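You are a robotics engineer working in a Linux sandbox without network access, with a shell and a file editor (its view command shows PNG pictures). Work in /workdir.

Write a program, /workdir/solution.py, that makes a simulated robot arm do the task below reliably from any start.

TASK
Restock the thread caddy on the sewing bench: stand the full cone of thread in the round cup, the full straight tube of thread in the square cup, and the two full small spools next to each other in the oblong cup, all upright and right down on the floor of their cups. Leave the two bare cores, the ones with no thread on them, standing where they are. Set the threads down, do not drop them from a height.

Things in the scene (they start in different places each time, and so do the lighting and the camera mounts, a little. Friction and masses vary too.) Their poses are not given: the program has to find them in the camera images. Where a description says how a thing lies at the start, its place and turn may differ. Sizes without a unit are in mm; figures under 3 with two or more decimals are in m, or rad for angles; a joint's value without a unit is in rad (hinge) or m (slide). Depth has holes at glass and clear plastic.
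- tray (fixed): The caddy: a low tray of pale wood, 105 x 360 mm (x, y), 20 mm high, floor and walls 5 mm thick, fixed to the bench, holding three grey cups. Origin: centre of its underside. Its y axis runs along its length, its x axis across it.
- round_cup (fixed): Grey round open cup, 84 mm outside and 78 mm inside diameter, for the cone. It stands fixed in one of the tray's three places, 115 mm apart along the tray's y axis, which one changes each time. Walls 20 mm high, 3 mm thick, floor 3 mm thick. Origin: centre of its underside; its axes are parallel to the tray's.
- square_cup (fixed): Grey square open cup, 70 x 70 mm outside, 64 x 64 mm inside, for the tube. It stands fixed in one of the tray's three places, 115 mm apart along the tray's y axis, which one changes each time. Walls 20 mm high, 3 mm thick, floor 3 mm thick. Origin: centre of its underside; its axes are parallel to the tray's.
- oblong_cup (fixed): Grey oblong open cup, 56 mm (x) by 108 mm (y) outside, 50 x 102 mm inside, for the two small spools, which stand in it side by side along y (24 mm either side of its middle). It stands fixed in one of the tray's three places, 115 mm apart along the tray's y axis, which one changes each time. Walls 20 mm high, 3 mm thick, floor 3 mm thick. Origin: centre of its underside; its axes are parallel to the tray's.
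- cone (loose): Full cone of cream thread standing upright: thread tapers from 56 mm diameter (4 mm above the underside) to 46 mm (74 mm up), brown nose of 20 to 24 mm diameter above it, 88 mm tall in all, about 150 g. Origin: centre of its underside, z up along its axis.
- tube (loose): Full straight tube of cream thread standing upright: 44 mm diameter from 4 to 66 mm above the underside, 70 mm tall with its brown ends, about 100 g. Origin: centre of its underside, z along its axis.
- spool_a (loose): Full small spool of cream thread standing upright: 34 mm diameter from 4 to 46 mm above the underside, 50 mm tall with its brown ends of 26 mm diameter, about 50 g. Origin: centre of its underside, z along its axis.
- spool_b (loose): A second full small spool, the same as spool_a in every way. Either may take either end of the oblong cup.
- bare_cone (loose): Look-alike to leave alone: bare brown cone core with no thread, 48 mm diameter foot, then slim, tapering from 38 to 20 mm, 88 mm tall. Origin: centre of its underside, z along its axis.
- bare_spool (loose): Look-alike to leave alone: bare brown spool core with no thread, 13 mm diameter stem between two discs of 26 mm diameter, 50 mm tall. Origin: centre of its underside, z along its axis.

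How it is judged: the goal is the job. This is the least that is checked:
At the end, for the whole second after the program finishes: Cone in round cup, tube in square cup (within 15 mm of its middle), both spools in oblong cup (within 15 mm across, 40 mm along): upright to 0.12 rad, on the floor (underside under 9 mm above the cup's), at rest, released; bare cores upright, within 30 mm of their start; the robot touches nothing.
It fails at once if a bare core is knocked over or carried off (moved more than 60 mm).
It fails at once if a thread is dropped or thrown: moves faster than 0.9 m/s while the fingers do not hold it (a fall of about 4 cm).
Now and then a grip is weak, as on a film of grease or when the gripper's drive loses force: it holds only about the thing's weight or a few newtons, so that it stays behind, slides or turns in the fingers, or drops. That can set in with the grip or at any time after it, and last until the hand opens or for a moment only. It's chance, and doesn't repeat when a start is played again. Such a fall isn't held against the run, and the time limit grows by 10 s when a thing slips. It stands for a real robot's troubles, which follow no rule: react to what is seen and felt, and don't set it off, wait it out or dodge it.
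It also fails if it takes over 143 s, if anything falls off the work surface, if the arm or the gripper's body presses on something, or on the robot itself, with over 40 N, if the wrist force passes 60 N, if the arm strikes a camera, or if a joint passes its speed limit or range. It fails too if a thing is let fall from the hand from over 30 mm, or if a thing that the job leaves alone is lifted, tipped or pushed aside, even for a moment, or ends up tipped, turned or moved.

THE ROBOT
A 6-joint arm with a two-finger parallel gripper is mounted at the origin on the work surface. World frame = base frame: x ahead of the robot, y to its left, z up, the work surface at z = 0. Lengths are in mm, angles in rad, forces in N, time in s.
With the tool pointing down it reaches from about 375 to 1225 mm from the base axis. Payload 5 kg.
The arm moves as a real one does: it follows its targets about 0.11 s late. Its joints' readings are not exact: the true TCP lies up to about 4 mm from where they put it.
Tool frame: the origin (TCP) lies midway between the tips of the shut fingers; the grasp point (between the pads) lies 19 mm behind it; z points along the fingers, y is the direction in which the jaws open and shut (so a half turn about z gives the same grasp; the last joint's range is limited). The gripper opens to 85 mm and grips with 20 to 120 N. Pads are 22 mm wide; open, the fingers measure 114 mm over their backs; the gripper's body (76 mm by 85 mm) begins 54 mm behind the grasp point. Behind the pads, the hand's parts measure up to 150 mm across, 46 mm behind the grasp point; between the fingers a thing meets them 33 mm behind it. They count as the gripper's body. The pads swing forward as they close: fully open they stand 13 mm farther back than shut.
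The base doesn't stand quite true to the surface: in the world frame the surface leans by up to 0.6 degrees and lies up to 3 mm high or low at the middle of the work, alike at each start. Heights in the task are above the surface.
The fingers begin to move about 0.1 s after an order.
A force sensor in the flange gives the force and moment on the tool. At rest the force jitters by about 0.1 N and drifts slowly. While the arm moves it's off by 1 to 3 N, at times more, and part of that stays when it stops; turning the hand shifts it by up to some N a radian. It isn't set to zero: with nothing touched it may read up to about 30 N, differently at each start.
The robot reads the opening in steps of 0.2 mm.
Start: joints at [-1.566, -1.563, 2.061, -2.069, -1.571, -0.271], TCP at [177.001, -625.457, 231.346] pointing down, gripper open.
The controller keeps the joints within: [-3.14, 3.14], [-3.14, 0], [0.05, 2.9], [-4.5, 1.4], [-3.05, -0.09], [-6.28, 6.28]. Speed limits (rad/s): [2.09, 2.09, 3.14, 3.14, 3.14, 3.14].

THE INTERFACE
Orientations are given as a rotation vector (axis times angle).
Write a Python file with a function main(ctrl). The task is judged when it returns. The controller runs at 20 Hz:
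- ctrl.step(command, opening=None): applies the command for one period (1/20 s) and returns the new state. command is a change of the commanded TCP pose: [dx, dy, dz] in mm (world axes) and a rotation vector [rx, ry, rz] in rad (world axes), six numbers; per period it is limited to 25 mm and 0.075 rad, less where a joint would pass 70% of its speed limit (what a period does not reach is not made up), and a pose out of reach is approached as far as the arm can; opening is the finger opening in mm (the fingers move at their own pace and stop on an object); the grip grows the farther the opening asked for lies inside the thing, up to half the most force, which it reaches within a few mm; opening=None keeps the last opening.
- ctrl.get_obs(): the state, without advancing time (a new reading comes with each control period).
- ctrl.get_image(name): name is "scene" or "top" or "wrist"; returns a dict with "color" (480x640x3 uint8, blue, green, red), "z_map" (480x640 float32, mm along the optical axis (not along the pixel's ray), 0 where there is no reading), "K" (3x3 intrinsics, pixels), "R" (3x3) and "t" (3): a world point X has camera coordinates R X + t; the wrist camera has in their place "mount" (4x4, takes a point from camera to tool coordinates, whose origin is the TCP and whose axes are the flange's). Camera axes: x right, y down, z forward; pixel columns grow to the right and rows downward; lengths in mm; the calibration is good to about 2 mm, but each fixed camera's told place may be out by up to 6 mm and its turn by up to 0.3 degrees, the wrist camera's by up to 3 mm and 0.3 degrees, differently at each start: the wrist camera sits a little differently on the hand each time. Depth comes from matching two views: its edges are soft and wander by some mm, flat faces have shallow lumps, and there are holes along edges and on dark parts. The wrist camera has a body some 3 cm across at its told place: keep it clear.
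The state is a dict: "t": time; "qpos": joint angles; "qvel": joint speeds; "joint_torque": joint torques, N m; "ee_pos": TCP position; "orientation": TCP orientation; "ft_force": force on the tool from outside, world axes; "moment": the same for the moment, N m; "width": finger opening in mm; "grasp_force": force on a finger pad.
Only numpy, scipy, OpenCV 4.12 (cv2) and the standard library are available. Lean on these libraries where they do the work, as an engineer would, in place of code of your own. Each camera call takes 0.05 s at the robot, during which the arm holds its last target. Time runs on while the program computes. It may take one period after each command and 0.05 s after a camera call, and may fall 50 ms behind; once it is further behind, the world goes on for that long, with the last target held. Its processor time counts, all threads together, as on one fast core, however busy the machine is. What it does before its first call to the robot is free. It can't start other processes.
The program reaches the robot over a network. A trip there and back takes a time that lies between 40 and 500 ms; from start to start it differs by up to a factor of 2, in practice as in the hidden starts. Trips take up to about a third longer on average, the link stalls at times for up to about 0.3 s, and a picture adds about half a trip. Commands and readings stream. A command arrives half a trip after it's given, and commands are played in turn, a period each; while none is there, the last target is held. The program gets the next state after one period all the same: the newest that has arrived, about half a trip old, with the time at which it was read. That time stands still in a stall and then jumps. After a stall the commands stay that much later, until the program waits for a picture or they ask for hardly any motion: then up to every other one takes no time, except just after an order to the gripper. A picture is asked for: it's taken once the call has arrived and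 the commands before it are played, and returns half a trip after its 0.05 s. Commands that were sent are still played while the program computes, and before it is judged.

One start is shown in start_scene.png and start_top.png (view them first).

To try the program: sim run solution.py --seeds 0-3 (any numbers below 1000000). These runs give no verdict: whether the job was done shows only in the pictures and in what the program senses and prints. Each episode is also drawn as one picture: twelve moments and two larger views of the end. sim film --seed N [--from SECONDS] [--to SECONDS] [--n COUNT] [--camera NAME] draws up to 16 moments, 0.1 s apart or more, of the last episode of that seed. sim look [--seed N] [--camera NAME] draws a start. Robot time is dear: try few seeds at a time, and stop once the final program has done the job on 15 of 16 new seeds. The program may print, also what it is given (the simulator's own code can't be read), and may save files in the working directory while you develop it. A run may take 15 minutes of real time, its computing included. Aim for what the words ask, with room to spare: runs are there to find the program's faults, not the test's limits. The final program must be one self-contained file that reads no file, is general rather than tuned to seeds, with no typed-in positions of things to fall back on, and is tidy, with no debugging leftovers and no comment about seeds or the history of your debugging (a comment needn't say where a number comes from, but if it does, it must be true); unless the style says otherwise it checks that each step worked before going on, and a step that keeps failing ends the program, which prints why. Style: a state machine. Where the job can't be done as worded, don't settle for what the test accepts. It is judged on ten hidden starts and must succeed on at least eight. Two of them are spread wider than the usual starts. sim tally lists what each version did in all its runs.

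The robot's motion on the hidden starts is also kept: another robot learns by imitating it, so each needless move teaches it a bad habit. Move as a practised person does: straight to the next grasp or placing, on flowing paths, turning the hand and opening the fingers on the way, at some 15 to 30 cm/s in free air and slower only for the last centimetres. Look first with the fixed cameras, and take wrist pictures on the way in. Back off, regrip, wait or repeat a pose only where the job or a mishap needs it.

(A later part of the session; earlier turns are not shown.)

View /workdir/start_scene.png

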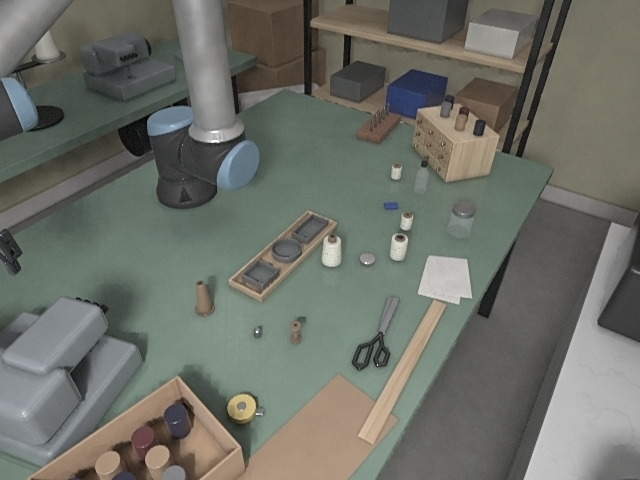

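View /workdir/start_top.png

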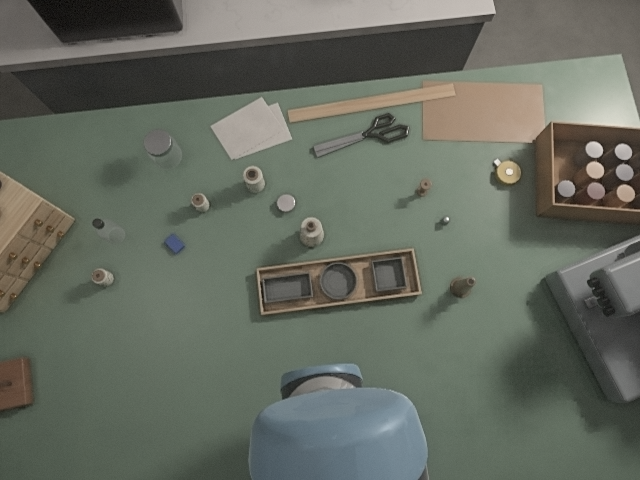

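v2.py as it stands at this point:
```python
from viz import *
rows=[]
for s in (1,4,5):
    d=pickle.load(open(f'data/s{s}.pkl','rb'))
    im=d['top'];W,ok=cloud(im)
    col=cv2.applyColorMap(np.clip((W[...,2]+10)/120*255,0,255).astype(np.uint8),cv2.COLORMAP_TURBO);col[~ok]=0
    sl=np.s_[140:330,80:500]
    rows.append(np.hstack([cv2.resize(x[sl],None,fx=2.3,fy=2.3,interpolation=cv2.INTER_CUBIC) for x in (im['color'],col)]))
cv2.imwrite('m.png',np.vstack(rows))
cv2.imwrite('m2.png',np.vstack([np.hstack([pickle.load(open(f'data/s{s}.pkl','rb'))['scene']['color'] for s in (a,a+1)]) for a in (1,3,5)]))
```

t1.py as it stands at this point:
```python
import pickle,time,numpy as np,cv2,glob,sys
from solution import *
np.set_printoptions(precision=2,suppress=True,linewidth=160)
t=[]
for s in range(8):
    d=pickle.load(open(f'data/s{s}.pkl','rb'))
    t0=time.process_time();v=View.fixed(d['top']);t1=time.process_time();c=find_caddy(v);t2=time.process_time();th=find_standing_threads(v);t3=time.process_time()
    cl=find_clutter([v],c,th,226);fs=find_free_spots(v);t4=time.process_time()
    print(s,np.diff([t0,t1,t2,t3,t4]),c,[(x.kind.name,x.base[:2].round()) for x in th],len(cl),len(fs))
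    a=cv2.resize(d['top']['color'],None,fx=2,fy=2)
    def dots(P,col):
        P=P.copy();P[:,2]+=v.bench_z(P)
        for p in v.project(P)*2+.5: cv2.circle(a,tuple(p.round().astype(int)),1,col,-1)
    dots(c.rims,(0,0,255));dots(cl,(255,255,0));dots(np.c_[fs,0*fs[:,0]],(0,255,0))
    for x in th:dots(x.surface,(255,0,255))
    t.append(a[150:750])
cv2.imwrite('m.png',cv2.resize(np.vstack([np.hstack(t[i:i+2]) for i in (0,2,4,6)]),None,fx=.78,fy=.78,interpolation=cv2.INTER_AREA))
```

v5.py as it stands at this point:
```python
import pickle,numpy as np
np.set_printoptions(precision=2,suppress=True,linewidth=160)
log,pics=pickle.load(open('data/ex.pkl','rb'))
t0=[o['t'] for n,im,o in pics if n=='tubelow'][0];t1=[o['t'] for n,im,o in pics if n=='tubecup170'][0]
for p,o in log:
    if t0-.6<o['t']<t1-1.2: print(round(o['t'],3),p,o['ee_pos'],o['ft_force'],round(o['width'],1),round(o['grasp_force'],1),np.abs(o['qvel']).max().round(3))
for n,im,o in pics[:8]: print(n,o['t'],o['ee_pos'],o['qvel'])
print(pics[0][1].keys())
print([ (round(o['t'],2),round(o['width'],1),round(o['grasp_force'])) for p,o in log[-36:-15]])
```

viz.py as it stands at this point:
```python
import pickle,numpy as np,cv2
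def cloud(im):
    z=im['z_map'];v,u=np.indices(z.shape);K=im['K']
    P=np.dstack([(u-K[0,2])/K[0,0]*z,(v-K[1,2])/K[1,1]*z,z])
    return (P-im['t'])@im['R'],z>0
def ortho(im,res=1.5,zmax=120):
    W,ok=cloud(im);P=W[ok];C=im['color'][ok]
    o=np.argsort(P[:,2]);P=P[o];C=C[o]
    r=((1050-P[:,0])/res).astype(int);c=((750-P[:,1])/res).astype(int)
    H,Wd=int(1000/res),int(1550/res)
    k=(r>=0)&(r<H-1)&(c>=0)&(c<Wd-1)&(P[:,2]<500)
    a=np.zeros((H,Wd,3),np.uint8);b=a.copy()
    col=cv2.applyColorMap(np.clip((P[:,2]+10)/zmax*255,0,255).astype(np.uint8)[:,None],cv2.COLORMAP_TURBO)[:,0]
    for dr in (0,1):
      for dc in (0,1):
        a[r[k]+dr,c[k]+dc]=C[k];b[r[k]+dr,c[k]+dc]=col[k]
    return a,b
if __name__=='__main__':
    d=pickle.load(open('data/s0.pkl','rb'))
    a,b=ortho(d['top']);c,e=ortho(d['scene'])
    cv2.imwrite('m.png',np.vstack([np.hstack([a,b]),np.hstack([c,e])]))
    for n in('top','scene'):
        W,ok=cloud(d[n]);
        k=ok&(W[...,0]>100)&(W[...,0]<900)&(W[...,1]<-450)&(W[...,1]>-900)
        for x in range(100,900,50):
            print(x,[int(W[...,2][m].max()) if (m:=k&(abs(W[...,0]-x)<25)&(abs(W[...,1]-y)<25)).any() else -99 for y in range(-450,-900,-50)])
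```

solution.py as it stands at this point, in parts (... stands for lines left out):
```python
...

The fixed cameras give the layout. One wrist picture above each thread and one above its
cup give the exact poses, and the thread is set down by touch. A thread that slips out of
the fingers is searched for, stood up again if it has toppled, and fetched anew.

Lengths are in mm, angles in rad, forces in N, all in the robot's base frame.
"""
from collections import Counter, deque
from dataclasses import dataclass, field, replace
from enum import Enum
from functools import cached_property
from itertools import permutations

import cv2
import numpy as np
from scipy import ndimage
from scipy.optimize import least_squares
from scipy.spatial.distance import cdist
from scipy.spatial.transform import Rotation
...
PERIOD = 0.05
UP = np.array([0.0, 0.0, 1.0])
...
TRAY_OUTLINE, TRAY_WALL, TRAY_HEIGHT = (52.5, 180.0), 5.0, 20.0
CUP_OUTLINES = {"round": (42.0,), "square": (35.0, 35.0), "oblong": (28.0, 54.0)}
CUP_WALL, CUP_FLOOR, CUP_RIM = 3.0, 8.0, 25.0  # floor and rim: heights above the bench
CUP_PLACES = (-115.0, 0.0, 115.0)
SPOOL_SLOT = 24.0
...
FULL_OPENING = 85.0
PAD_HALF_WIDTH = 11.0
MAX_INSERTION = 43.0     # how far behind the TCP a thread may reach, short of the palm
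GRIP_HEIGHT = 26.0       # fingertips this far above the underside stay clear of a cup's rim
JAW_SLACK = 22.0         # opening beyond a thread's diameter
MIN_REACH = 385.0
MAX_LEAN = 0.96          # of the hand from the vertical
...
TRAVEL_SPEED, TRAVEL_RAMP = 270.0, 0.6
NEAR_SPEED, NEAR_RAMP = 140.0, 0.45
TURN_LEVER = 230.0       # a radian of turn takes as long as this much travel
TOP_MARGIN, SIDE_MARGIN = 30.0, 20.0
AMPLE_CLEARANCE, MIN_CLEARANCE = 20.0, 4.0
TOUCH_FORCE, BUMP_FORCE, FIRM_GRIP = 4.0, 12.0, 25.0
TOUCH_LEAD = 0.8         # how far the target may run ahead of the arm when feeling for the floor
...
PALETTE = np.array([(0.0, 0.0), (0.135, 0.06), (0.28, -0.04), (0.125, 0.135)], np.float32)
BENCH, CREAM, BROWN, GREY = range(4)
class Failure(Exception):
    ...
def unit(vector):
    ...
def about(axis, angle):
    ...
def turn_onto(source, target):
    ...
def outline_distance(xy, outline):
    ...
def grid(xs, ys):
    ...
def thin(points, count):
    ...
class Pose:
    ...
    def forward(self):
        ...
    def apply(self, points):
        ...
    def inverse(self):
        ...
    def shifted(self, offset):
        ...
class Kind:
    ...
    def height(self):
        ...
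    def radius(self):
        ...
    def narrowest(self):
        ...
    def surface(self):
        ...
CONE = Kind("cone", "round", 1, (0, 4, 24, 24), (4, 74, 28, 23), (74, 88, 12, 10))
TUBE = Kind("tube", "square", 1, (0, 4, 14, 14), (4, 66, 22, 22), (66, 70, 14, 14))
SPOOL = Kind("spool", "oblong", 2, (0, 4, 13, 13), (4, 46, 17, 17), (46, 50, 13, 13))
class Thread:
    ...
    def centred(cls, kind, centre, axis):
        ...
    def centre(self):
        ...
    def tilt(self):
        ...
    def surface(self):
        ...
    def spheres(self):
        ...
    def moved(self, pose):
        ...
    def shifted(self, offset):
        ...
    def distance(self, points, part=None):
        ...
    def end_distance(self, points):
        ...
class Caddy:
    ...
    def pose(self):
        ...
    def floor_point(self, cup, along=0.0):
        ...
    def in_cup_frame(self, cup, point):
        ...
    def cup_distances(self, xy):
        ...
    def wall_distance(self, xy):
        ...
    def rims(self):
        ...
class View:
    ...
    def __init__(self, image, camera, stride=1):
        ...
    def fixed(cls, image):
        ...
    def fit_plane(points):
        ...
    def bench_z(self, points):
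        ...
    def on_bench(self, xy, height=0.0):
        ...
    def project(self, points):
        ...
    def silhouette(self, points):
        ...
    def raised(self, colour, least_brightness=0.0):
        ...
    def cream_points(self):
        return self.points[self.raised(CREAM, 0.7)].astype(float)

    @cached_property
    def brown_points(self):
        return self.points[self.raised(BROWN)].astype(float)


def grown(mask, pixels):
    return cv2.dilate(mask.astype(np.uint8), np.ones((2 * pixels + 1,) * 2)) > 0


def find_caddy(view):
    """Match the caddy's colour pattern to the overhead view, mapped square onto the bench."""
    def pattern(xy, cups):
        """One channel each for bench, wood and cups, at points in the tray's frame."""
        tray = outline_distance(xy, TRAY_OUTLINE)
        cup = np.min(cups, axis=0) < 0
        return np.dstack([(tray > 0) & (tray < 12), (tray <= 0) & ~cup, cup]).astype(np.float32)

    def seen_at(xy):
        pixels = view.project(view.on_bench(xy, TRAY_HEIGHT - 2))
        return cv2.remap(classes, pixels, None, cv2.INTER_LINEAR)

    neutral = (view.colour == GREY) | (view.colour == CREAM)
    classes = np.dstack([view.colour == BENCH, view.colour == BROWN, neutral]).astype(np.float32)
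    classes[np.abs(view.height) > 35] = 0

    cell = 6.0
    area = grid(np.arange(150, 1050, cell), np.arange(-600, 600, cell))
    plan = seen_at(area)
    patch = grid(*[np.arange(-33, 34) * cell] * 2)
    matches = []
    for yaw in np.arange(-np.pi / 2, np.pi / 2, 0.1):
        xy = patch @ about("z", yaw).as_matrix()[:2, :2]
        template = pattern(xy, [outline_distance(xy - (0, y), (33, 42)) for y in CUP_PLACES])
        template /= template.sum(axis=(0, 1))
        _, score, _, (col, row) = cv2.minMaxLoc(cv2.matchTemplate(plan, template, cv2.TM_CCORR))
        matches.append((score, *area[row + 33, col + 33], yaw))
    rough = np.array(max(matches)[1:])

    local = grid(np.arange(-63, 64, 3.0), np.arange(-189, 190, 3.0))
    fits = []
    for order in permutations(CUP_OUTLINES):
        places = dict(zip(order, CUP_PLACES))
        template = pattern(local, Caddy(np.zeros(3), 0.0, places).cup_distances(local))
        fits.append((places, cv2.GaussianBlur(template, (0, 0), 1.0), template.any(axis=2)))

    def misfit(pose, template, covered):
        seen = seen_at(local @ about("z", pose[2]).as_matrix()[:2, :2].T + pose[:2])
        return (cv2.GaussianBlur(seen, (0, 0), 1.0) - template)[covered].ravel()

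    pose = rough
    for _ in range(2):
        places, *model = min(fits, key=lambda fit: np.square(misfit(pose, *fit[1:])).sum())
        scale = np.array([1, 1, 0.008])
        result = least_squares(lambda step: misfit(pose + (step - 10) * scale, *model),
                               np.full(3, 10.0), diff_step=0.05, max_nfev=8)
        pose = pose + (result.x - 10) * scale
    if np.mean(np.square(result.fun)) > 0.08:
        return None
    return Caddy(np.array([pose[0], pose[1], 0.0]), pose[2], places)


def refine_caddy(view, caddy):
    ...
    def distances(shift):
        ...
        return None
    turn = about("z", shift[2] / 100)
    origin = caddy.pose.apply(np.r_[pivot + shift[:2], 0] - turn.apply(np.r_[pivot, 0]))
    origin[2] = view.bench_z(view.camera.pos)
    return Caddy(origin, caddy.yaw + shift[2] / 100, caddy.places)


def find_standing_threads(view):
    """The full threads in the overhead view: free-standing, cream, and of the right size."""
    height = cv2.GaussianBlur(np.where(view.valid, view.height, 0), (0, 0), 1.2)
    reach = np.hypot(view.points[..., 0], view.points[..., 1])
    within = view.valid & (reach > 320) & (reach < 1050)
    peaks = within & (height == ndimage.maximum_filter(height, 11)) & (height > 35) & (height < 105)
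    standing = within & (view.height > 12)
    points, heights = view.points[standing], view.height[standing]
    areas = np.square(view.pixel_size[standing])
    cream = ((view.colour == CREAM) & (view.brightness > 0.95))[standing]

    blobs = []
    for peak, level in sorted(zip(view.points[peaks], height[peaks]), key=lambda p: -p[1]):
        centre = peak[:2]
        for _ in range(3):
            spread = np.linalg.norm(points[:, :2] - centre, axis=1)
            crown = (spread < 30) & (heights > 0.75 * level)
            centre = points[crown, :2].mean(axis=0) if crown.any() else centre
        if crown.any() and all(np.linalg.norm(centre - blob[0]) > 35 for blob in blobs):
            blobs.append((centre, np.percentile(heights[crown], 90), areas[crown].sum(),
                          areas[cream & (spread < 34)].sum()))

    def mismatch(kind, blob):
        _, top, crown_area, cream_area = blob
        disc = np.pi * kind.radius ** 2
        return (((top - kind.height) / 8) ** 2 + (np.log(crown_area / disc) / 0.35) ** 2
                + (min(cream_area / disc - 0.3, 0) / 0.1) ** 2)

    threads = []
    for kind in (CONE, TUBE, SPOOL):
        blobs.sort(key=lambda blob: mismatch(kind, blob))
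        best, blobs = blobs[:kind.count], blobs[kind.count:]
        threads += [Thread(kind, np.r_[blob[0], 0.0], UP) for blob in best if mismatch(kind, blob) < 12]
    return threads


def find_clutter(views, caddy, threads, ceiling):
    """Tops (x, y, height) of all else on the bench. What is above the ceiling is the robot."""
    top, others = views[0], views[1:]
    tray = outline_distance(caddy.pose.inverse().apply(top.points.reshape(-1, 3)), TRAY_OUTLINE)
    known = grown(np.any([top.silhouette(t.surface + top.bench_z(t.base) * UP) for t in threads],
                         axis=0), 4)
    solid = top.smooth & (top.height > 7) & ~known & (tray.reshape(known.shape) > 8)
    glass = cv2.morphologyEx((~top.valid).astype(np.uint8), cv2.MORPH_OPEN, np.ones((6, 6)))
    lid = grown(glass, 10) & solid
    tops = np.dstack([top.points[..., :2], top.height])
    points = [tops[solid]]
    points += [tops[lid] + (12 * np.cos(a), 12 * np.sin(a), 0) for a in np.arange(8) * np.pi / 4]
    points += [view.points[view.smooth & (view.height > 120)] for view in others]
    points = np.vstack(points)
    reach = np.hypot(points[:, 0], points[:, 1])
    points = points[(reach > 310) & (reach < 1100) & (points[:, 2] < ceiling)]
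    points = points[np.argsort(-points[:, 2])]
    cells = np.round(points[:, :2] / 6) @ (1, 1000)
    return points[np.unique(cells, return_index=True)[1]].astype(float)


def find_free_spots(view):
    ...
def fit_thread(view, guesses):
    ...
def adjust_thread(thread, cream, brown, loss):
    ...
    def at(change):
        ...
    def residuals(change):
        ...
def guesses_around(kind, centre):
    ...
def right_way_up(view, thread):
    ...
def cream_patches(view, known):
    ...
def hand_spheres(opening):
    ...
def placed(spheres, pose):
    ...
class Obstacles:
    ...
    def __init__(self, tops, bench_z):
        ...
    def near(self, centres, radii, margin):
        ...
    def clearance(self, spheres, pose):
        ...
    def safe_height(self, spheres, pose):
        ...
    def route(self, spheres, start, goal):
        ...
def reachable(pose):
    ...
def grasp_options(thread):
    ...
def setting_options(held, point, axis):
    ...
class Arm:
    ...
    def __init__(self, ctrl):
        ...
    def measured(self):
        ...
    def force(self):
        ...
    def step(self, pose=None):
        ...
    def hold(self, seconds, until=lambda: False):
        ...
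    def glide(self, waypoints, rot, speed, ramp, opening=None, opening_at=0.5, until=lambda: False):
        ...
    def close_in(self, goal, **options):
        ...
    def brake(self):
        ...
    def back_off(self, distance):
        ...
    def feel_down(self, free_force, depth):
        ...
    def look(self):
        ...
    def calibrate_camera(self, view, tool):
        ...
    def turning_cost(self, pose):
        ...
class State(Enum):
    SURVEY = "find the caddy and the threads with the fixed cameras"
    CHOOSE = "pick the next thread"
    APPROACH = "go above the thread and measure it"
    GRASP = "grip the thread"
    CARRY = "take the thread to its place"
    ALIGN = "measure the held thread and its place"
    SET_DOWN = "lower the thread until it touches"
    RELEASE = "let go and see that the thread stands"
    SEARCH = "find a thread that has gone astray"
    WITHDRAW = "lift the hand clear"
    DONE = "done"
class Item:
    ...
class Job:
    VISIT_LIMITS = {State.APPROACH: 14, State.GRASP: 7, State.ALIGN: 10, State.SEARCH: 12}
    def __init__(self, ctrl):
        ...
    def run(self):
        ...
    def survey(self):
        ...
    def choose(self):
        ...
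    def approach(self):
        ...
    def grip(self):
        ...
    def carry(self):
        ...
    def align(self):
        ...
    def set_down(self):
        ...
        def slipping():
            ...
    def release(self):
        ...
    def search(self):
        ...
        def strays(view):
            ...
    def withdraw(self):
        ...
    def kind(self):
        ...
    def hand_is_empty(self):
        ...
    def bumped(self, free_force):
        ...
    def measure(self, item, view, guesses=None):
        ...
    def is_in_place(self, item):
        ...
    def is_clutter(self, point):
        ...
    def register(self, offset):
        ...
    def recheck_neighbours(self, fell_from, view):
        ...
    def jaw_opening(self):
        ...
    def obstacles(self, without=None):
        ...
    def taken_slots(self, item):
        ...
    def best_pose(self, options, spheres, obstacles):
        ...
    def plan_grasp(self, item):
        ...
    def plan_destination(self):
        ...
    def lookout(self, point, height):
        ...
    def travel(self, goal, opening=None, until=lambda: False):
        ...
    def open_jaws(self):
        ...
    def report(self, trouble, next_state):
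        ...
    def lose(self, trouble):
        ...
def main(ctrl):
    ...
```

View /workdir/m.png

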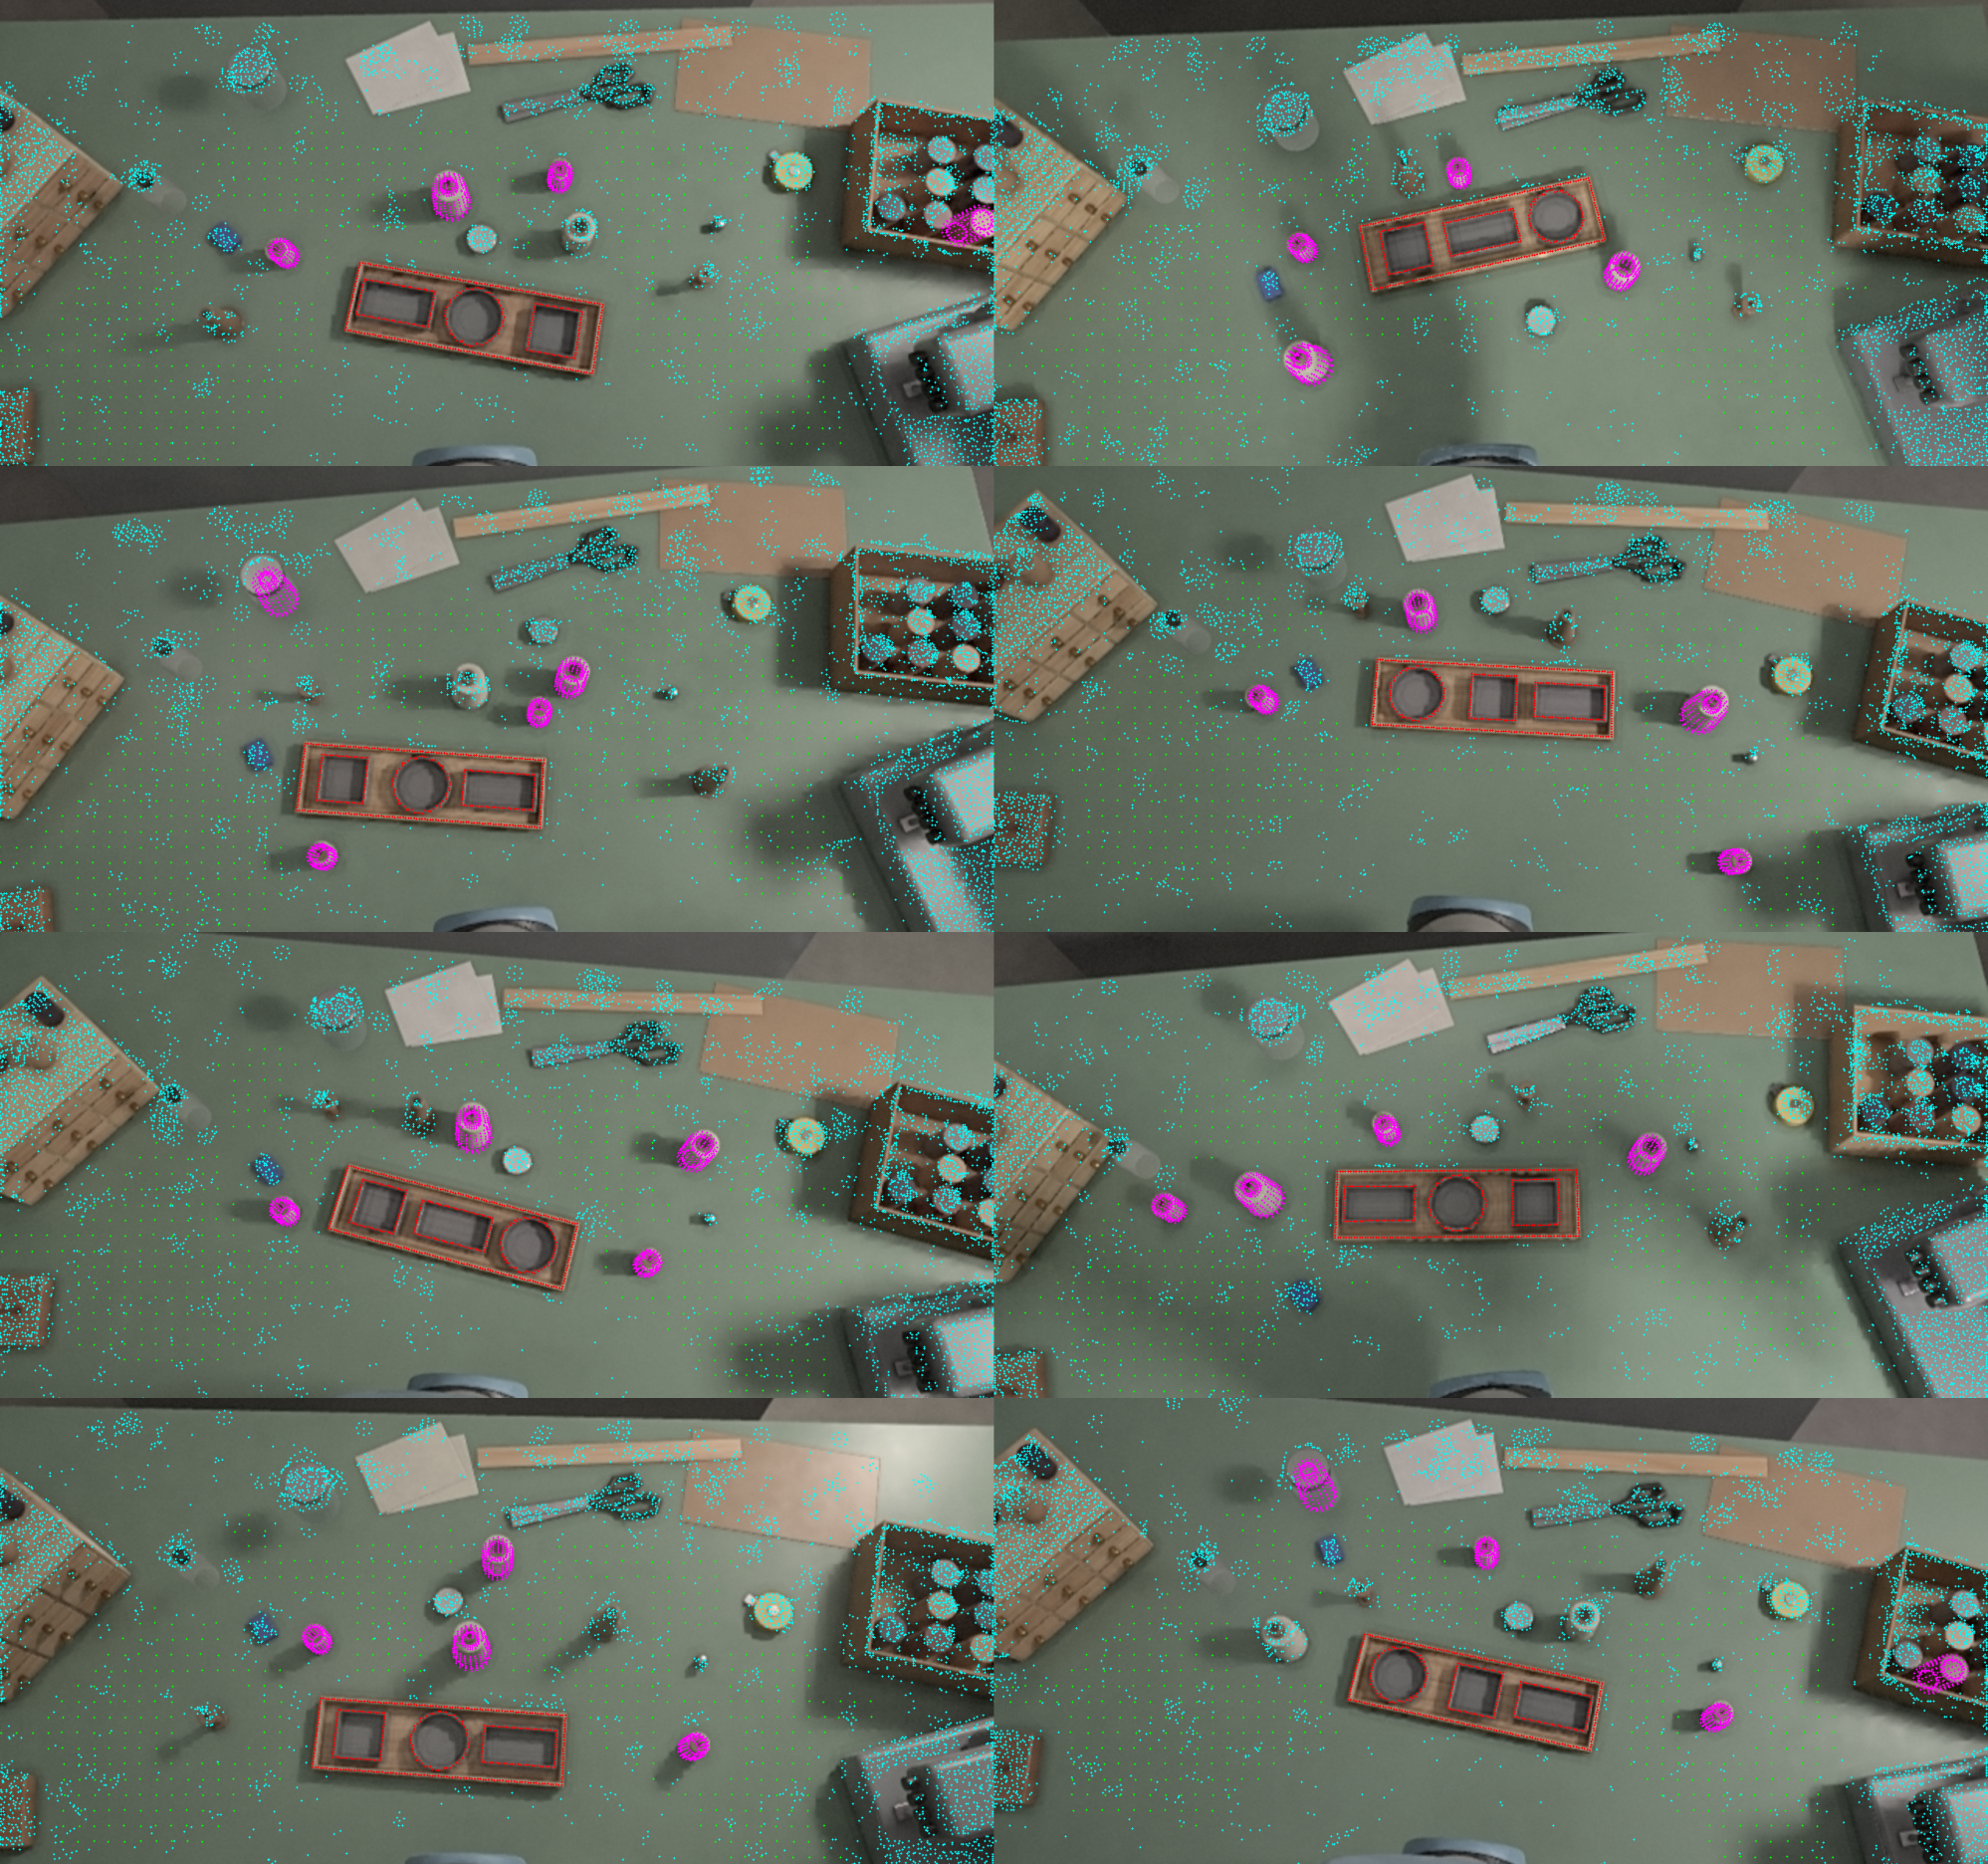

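```bash
cd /workdir; python3 - <<'E'
s=open('solution.py').read()
a=s.index("def find_standing_threads");b=s.index("def find_clutter")
s=s[:a]+'''def find_blobs(view):
    """Free-standing things of a thread's height in the overhead view, with a few measures each."""
    height = cv2.GaussianBlur(np.where(view.valid, view.height, 0), (0, 0), 1.2)
    reach = np.hypot(view.points[..., 0], view.points[..., 1])
    peaks = ((height == cv2.dilate(height, np.ones((11, 11)))) & (height > 35) & (height < 105)
             & view.valid & (reach > 320) & (reach < 1050))
    blobs = []
    for row, col in sorted(np.argwhere(peaks), key=lambda peak: -height[tuple(peak)]):
        window = np.s_[max(row - 28, 0):row + 29, max(col - 28, 0):col + 29]
        valid, heights, colour = view.valid[window], view.height[window], view.colour[window]
        xy, pixel_area = view.points[window][..., :2], view.pixel_size[row, col] ** 2
        centre = view.points[row, col, :2]
        for _ in range(3):
            spread = np.linalg.norm(xy - centre, axis=2)
            crown = valid & (spread < 30) & (heights > 0.75 * height[row, col])
            centre = xy[crown].mean(axis=0) if crown.any() else centre
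        if not crown.any() or any(np.linalg.norm(centre - blob.centre) < 35 for blob in blobs):
            continue
        body = valid & (spread < 34) & (heights > 15)
        around = grown(body, 6) & ~grown(body, 2)
        if np.mean(colour[around] == BENCH) > 0.4:
            cream = body & (colour == CREAM) & (view.brightness[window] > 0.95)
            blobs.append(Blob(centre.astype(float), np.percentile(heights[crown], 90),
                              *(pixel_area * np.sum(mask) for mask in
                                (crown, cream, crown & (colour == BROWN), body & (colour == GREY)))))
    return blobs


def find_standing_threads(view):
    """The full threads: the blobs of the right height and girth that are cream with a brown top."""
    def mismatch(kind, blob):
        disc = np.pi * kind.radius ** 2
        return np.square([(blob.top - kind.height) / 8, np.log(blob.crown_area / disc) / 0.35,
                          min(blob.cream_area / disc - 0.3, 0) / 0.1, min(blob.brown_area - 60, 0) / 25,
                          max(blob.grey_area / disc - 0.1, 0) / 0.1]).sum()

    blobs, threads = find_blobs(view), []
    for kind in (CONE, TUBE, SPOOL):
        blobs.sort(key=lambda blob: mismatch(kind, blob))
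        best = [blob for blob in blobs[:kind.count] if mismatch(kind, blob) < 14]
        threads += [Thread(kind, np.r_[blob.centre, 0.0], UP) for blob in best]
        blobs = blobs[len(best):]
    return threads


'''+s[b:]
s=s.replace("from collections import Counter, deque","from collections import Counter, deque, namedtuple")
s=s.replace('''def grown(mask''','''Blob = namedtuple("Blob", "centre top crown_area cream_area brown_area grey_area")


def grown(mask''')
s=s.replace("solid = top.smooth & (top.height > 7) & ~known & (tray.reshape(known.shape) > 8)","""raised = top.height > np.where(top.colour == BENCH, 16, 7)
    solid = top.valid & raised & ~known & (tray.reshape(known.shape) > 8)""")
s=s.replace("lid = grown(glass, 10) & solid","lid = grown(glass, 10) & solid & top.smooth & (top.height > 50)")
s=s.replace("np.arange(-np.pi / 2, np.pi / 2, 0.1)","np.arange(-np.pi / 2, np.pi / 2, 0.12)")
open('solution.py','w').write(s)
E
cat > t2.py <<'E'
import pickle,time,numpy as np,cv2,glob,sys
from solution import *
for s in range(8):
    d=pickle.load(open(f'data/s{s}.pkl','rb'));v=View.fixed(d['top']);th=find_standing_threads(v);print(s)
    for b in find_blobs(v): print('   ',b.centre.round(),np.round(b[1:]),[t.kind.name for t in th if np.allclose(t.base[:2],b.centre)])
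import cProfile;cProfile.run('find_caddy(v)',sort='cumtime')
E
OMP_NUM_THREADS=1 python3 t2.py | head -110
```

```text
0
    [632.  36.] [  88. 1155. 1528.  339.    0.] ['cone']
    [814. 320.] [  87. 2434.  192.    0. 1955.] []
    [455. 360.] [ 83. 381.   0. 368.   0.] []
    [ 567. -150.] [  71. 1081. 1024.  412.    0.] ['tube']
    [ 171. -608.] [  72. 3111.    0.    0. 3071.] []
    [ 504. -324.] [ 52. 350. 192. 331.   0.] []
    [ 661. -126.] [ 51. 634. 414. 368.   0.] ['spool']
    [554. 279.] [ 50. 540. 608. 307.   0.] ['spool']
1
    [391. 252.] [  87. 1382. 2088.  326.    0.] ['cone']
    [756. 277.] [  89. 2211.    5.    0. 1789.] []
    [667. 104.] [ 83. 398.   0. 393.   0.] []
    [ 371. -551.] [ 169. 3912.    0.    0. 4200.] []
    [ 508. -206.] [  73. 1214. 1366.  387.    0.] ['tube']
    [566. 266.] [ 53. 614. 578. 423.   0.] ['spool']
    [675.  28.] [ 51. 541. 650. 388.   0.] ['spool']
    [ 451. -389.] [ 51. 267.  74. 257.   0.] []
2
    [680. 434.] [109. 290.   0.   0.   0.] []
    [783. 292.] [  88. 2464.  289.    0. 2055.] []
    [598.   8.] [  85. 1161. 1329.  332.    0.] ['cone']
    [ 426. -334.] [ 84. 344.  80. 264.   0.] []
    [ 385. -560.] [ 145. 3207.    0.    0. 1438.] []
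    [ 174. -614.] [  73. 2820.    0.    0. 2772.] []
    [ 603. -146.] [  71. 1097. 1107.  408.    0.] ['tube']
    [557. -93.] [ 54. 606. 486. 419.   0.] ['spool']
    [374. 240.] [ 49. 668. 339. 410.   0.] ['spool']
    [619. 245.] [ 47. 329.  11. 329.   0.] []
3
    [746. 277.] [  87. 2384.   88.    0. 2176.] []
    [ 678. -100.] [ 87. 297. 116. 251.   0.] []
    [ 568. -315.] [  84. 1176. 1282.  319.    0.] ['cone']
    [ 569. -559.] [  77. 1268.    0. 1263.  140.] []
    [ 176. -611.] [  72. 2768.    0.    0. 2645.] []
    [ 381. -557.] [ 111. 3179.    0.    0. 1657.] []
    [683. 118.] [  72. 1226. 1309.  404.    0.] ['tube']
    [ 724. -691.] [ 77. 887. 133. 846.  46.] []
    [529. 337.] [ 53. 711. 717. 399.   0.] ['spool']
    [ 353. -367.] [ 51. 692. 398. 417.   0.] ['spool']
    [689. 214.] [ 49. 270.   5. 270.   0.] []
    [289. 644.] [  35. 2491.    0. 2491.    0.] []
4
    [624. 463.] [105. 328.   0.   0.   0.] []
    [779. 248.] [  89. 2240.   43.    0. 1975.] []
    [631.  34.] [  83. 1242. 1697.  328.    0.] ['cone']
    [648. 115.] [ 87. 265.  10. 265.   0.] []
    [ 556. -556.] [  82. 1061.    0. 1042.  102.] []
    [ 150. -622.] [  74. 2859.   29.    0. 3083.] []
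    [ 622. -304.] [  70. 1184. 1029.  414.    0.] ['tube']
    [ 354. -559.] [ 171. 4238.    0.   23. 3048.] []
    [652. 257.] [ 51. 329.   0. 292.   0.] []
    [483. 302.] [ 50. 668. 510. 413.   0.] ['spool']
    [ 449. -238.] [ 49. 393. 268. 328.   0.] ['spool']
5
    [627. 484.] [107. 261.   0.   0.   0.] []
    [807. 267.] [  89. 2442.   46.    0. 2261.] []
    [557. 310.] [  85. 1131. 2084.  385.    0.] ['cone']
    [ 433. -365.] [ 82. 309.   0. 244.   0.] []
    [ 375. -558.] [ 177. 4311.    0.    0. 3517.] []
    [ 157. -628.] [  72. 2579.   21.    0. 3138.] []
    [ 560. -260.] [  72. 1227. 1075.  437.    0.] ['tube']
    [ 318. -567.] [ 171. 4235.    0.    0. 3347.] []
    [552. 446.] [ 51. 606. 631. 447.   0.] ['spool']
    [639. 119.] [ 50. 511. 595. 261.   0.] ['spool']
    [673. -93.] [ 49. 196.   0. 196.   0.] []
6
    [774. 251.] [  88. 2376.  175.    0. 2070.] []
    [554.   7.] [  85. 1124. 1310.  251.    0.] ['cone']
    [ 594. -190.] [ 82. 487. 134.  96.   0.] []
    [ 159. -618.] [  73. 2688.    0.    0. 2843.] []
    [ 377. -558.] [ 171. 4097.   13.    0. 3330.] []
    [690. -28.] [  72.  895. 1252.  236.    0.] ['tube']
    [ 418. -314.] [ 49. 557. 321. 401.   0.] ['spool']
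    [563. 234.] [ 48. 612. 642. 338.   0.] ['spool']
    [445. 375.] [ 49. 269.   5. 269.   0.] []
7
    [528. 295.] [  87. 1121. 1856.  321.    0.] ['cone']
    [773. 290.] [  87. 2419. 1953.    0.  393.] []
    [ 678. -235.] [ 85. 413. 185. 296.   0.] []
    [ 526. -681.] [ 75. 744.   0. 744.   0.] []
    [ 594. -131.] [  72. 1275. 1055.  427.    0.] ['tube']
    [ 313. -571.] [ 169. 4348.    0.    0. 1769.] []
    [ 162. -615.] [  72. 2946.    0.    0. 2875.] []
    [695.  18.] [ 49. 593. 540. 344.   0.] ['spool']
    [ 479. -336.] [ 49. 535. 320. 344.   0.] ['spool']
    [613. 197.] [ 47. 308.  41. 277.   0.] []
         7300 function calls (7237 primitive calls) in 0.178 seconds

   Ordered by: cumulative time

   ncalls  tottime  percall  cumtime  percall filename:lineno(function)
        1    0.000    0.000    0.178    0.178 {built-in method builtins.exec}
        1    0.000    0.000    0.178    0.178 <string>:1(<module>)
        1    0.012    0.012    0.178    0.178 solution.py:313(find_caddy)
       27    0.103    0.004    0.103    0.004 {matchTemplate}
        2    0.000    0.000    0.039    0.019 _util.py:684(inner)
        2    0.000    0.000    0.039    0.019 least_squares.py:266(least_squares)
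        2    0.000    0.000    0.032    0.016 trf.py:113(trf)
        2    0.001    0.000    0.032    0.016 trf.py:415(trf_no_bounds)
       49    0.008    0.000    0.025    0.001 solution.py:349(misfit)
       37    0.000    0.000    0.020    0.001 _differentiable_functions.py:413(__call__)
       37    0.000    0.000    0.020    0.001 least_squares.py:262(__call__)
       37    0.000    0.000    0.020    0.001 solution.py:357(<lambda>)
       50    0.000    0.000    0.015    0.000 solution.py:321(seen_at)
        7    0.000    0.000    0.015    0.002 _numdiff.py:278(approx_derivative)
        7    0.001    0.000    0.013    0.002 _numdiff.py:663(_dense_difference)
       21    0.000    0.000    0.012    0.001 _numdiff.py:871(__call__)
        7    0.000    0.000    0.011    0.002 _differentiable_functions.py:739(jac)
        7    0.000    0.000    0.011    0.002 _differentiable_functions.py:702(_update_jac)
Traceback (most recent call last):
  File "/workdir/t2.py", line 6, in <module>
    import cProfile;cProfile.run('find_caddy(v)',sort='cumtime')
                    ~~~~~~~~~~~~^^^^^^^^^^^^^^^^^^^^^^^^^^^^^^^^
BrokenPipeError: [Errno 32] Broken pipe
```

```bash
cd /workdir; cat > t2.py <<'E'
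import pickle,time,numpy as np,cv2,glob,sys
from solution import *
for s in range(8):
    d=pickle.load(open(f'data/s{s}.pkl','rb'));v=View.fixed(d['top']);th=find_standing_threads(v);print(s)
    sc=View.fixed(d['scene']);m=sc.valid&(sc.colour==CREAM)&(sc.height>12)&(sc.height<100)&(sc.brightness>1.0)
    for b in find_blobs(v):
        if b.crown_area>1500:continue
        k=np.linalg.norm(sc.points[m][:,:2]-b.centre,axis=1)<34
        print('   ',b.centre.round(),np.round(b[1:]),round((sc.pixel_size[m][k]**2).sum()),[t.kind.name for t in th if np.allclose(t.base[:2],b.centre)])
E
OMP_NUM_THREADS=1 python3 t2.py | grep -v -e cone -e tube
cat > t3.py <<'E'
import pickle,time,numpy as np,cv2
from solution import *
np.set_printoptions(precision=2,suppress=True,linewidth=160)
log,pics=pickle.load(open('data/ex.pkl','rb'))
d=pickle.load(open('data/s0.pkl','rb'));c0=find_caddy(View.fixed(d['top']))
t=[]
for n,im,o in pics:
    tool=Pose(o['ee_pos'],Rotation.from_rotvec(o['orientation']));M=im['mount']
    t0=time.process_time();v=View(im,Pose(tool.apply(M[:3,3]),tool.rot*Rotation.from_matrix(M[:3,:3])),2);t1=time.process_time()
    k,g={'t':(TUBE,32),'c':(CONE,46),'s':(SPOOL,24)}[n[0]]
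    held='cup' in n or 'lifted' in n
    base=tool.pos-g*UP+[2,0,-5] if held else np.r_[tool.pos[:2]+[8,-7],0]
    th=fit_thread(v,[Thread(k,base,UP)]);t2=time.process_time()
    c=refine_caddy(v,replace(c0,origin=c0.origin+[7,-8,0]));t3=time.process_time()
    print(n,np.diff([t0,t1,t2,t3]).round(3),None if th is None else ((th.base-tool.pos) if held else np.r_[th.base[:2],th.base[2]-v.bench_z(th.base)],th.axis.round(3)),c and (c.origin,round(c.yaw,3)))
    a=im['color'].copy()
    def dots(P,col):
        for p in v.project(P)*2: cv2.circle(a,tuple(p.round().astype(int)),1,col,-1)
    if c:dots(c.rims,(0,0,255))
    if th:dots(th.surface,(255,0,255))
    if n.endswith(('low','shut','cup70')):t.append(a)
cv2.imwrite('m.png',np.vstack([np.hstack(t[i:i+3]) for i in (0,3,6)]))
E
OMP_NUM_THREADS=1 python3 t3.py
```

View /workdir/m.png

```text
0
    [455. 360.] [ 83. 381.   0. 368.   0.] 0 []
    [ 504. -324.] [ 52. 350. 192. 331.   0.] 57 []
    [ 661. -126.] [ 51. 634. 414. 368.   0.] 902 ['spool']
    [554. 279.] [ 50. 540. 608. 307.   0.] 907 ['spool']
1
    [667. 104.] [ 83. 398.   0. 393.   0.] 0 []
    [566. 266.] [ 53. 614. 578. 423.   0.] 243 ['spool']
    [675.  28.] [ 51. 541. 650. 388.   0.] 341 ['spool']
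    [ 451. -389.] [ 51. 267.  74. 257.   0.] 27 []
2
    [680. 434.] [109. 290.   0.   0.   0.] 0 []
    [ 426. -334.] [ 84. 344.  80. 264.   0.] 113 []
    [557. -93.] [ 54. 606. 486. 419.   0.] 689 ['spool']
    [374. 240.] [ 49. 668. 339. 410.   0.] 941 ['spool']
    [619. 245.] [ 47. 329.  11. 329.   0.] 0 []
3
    [ 678. -100.] [ 87. 297. 116. 251.   0.] 0 []
    [ 569. -559.] [  77. 1268.    0. 1263.  140.] 8 []
    [ 724. -691.] [ 77. 887. 133. 846.  46.] 0 []
    [529. 337.] [ 53. 711. 717. 399.   0.] 1014 ['spool']
    [ 353. -367.] [ 51. 692. 398. 417.   0.] 827 ['spool']
    [689. 214.] [ 49. 270.   5. 270.   0.] 0 []
4
    [624. 463.] [105. 328.   0.   0.   0.] 0 []
    [648. 115.] [ 87. 265.  10. 265.   0.] 8 []
    [ 556. -556.] [  82. 1061.    0. 1042.  102.] 20 []
    [652. 257.] [ 51. 329.   0. 292.   0.] 0 []
    [483. 302.] [ 50. 668. 510. 413.   0.] 947 ['spool']
    [ 449. -238.] [ 49. 393. 268. 328.   0.] 981 ['spool']
5
    [627. 484.] [107. 261.   0.   0.   0.] 0 []
    [ 433. -365.] [ 82. 309.   0. 244.   0.] 0 []
    [552. 446.] [ 51. 606. 631. 447.   0.] 733 ['spool']
    [639. 119.] [ 50. 511. 595. 261.   0.] 842 ['spool']
    [673. -93.] [ 49. 196.   0. 196.   0.] 0 []
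6
    [ 594. -190.] [ 82. 487. 134.  96.   0.] 6 []
    [ 418. -314.] [ 49. 557. 321. 401.   0.] 1099 ['spool']
    [563. 234.] [ 48. 612. 642. 338.   0.] 1119 ['spool']
    [445. 375.] [ 49. 269.   5. 269.   0.] 0 []
7
    [ 678. -235.] [ 85. 413. 185. 296.   0.] 126 []
    [ 526. -681.] [ 75. 744.   0. 744.   0.] 29 []
    [695.  18.] [ 49. 593. 540. 344.   0.] 944 ['spool']
    [ 479. -336.] [ 49. 535. 320. 344.   0.] 959 ['spool']
    [613. 197.] [ 47. 308.  41. 277.   0.] 0 []
tube170 [0.01 0.01 0.01] (array([ 574.24, -149.17,    0.29]), array([-0.02, -0.  ,  1.  ])) (array([456.82,   2.6 ,  -0.32]), np.float64(-0.198))
tubelow [0.01 0.02 0.01] (array([ 569.98, -150.53,    0.3 ]), array([0.01, 0.  , 1.  ])) (array([455.86,   1.21, -10.66]), np.float64(-0.206))
tubeopen [0.01 0.02 0.01] (array([ 571.92, -150.53,    0.28]), array([-0.01, -0.  ,  1.  ])) (array([450.84,  -2.63,   0.07]), np.float64(-0.169))
tubeshut [0.01 0.02 0.01] (array([ 572.35, -150.89,    0.32]), array([-0.,  0.,  1.])) (array([450.12,  -2.72,   0.08]), np.float64(-0.164))
tubelifted [0.01 0.02 0.01] (array([  0.81,   1.23, -28.2 ]), array([-0., -0.,  1.])) (array([455.33,   1.17,   5.05]), np.float64(-0.201))
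tubecup170 [0.01 0.02 0.01] (array([  0.97,   1.41, -28.12]), array([-0.01, -0.  ,  1.  ])) (array([448.94,   3.38,  -0.2 ]), np.float64(-0.19))
tubecup70 [0.01 0.02 0.01] (array([  1.22,   1.25, -28.25]), array([-0.01, -0.  ,  1.  ])) (array([454.13,   1.73,  -9.33]), np.float64(-0.198))
tubecup45 [0.01 0.02 0.01] (array([  0.98,   1.36, -28.11]), array([-0., -0.,  1.])) (array([453.51,   1.77,  -4.21]), np.float64(-0.191))
cone170 [0.01 0.02 0.01] (array([637.43,  39.32,   0.46]), array([-0.02,  0.  ,  1.  ])) (array([457.15,   5.72,   1.61]), np.float64(-0.196))
conelow [0.01 0.02 0.01] (array([635.67,  35.61,   0.53]), array([-0.01,  0.01,  1.  ])) (array([455.42,   2.15,  -6.16]), np.float64(-0.196))
coneopen [0.01 0.02 0.  ] (array([636.09,  36.01,   0.42]), array([-0.02,  0.  ,  1.  ])) None
coneshut [0.01 0.02 0.  ] (array([636.48,  35.76,   0.5 ]), array([-0.01,  0.  ,  1.  ])) None
conelifted [0.01 0.02 0.01] (array([  1.57,   0.54, -38.87]), array([-0.01,  0.  ,  1.  ])) (array([455.63,   1.62,   7.13]), np.float64(-0.196))
conecup170 [0.01 0.02 0.01] (array([  1.17,   0.83, -38.82]), array([-0.01, -0.  ,  1.  ])) (array([451.07,   1.4 ,   0.64]), np.float64(-0.192))
conecup70 [0.01 0.02 0.01] (array([  1.41,   0.68, -38.84]), array([-0.01,  0.  ,  1.  ])) (array([453.85,   2.18,  -7.87]), np.float64(-0.187))
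conecup45 [0.01 0.02 0.01] (array([  1.62,   0.74, -38.91]), array([-0.01,  0.  ,  1.  ])) (array([454.42,   2.09,  -3.25]), np.float64(-0.191))
spool170 [0.01 0.02 0.01] (array([555.47, 287.25,   0.39]), array([0.01, 0.01, 1.  ])) (array([453.49,   6.14,   3.06]), np.float64(-0.204))
spoollow [0.01 0.02 0.01] (array([555.42, 284.55,   0.19]), array([-0.01,  0.02,  1.  ])) (array([455.14,   5.54,  -4.76]), np.float64(-0.169))
spoolopen [0.01 0.02 0.  ] (array([555.22, 285.31,   0.17]), array([-0.01,  0.  ,  1.  ])) None
spoolshut [0.01 0.02 0.  ] (array([556.31, 285.28,   0.21]), array([-0.01,  0.  ,  1.  ])) None
spoollifted [0.01 0.02 0.01] (array([  0.93,   1.76, -15.95]), array([0.01, 0.  , 1.  ])) (array([454.83,   3.49,   7.99]), np.float64(-0.194))
spoolcup170 [0.01 0.02 0.01] (array([  0.76,   1.89, -15.93]), array([ 0.01, -0.01,  1.  ])) (array([453.81,  -1.62,   1.68]), np.float64(-0.192))
spoolcup70 [0.01 0.02 0.01] (array([  1.16,   1.5 , -15.99]), array([-0.01,  0.01,  1.  ])) (array([454.72,   2.32,  -6.68]), np.float64(-0.196))
spoolcup45 [0.01 0.02 0.01] (array([  1.1 ,   1.72, -15.9 ]), array([-0.,  0.,  1.])) (array([455.14,   2.26,  -2.31]), np.float64(-0.19))
```

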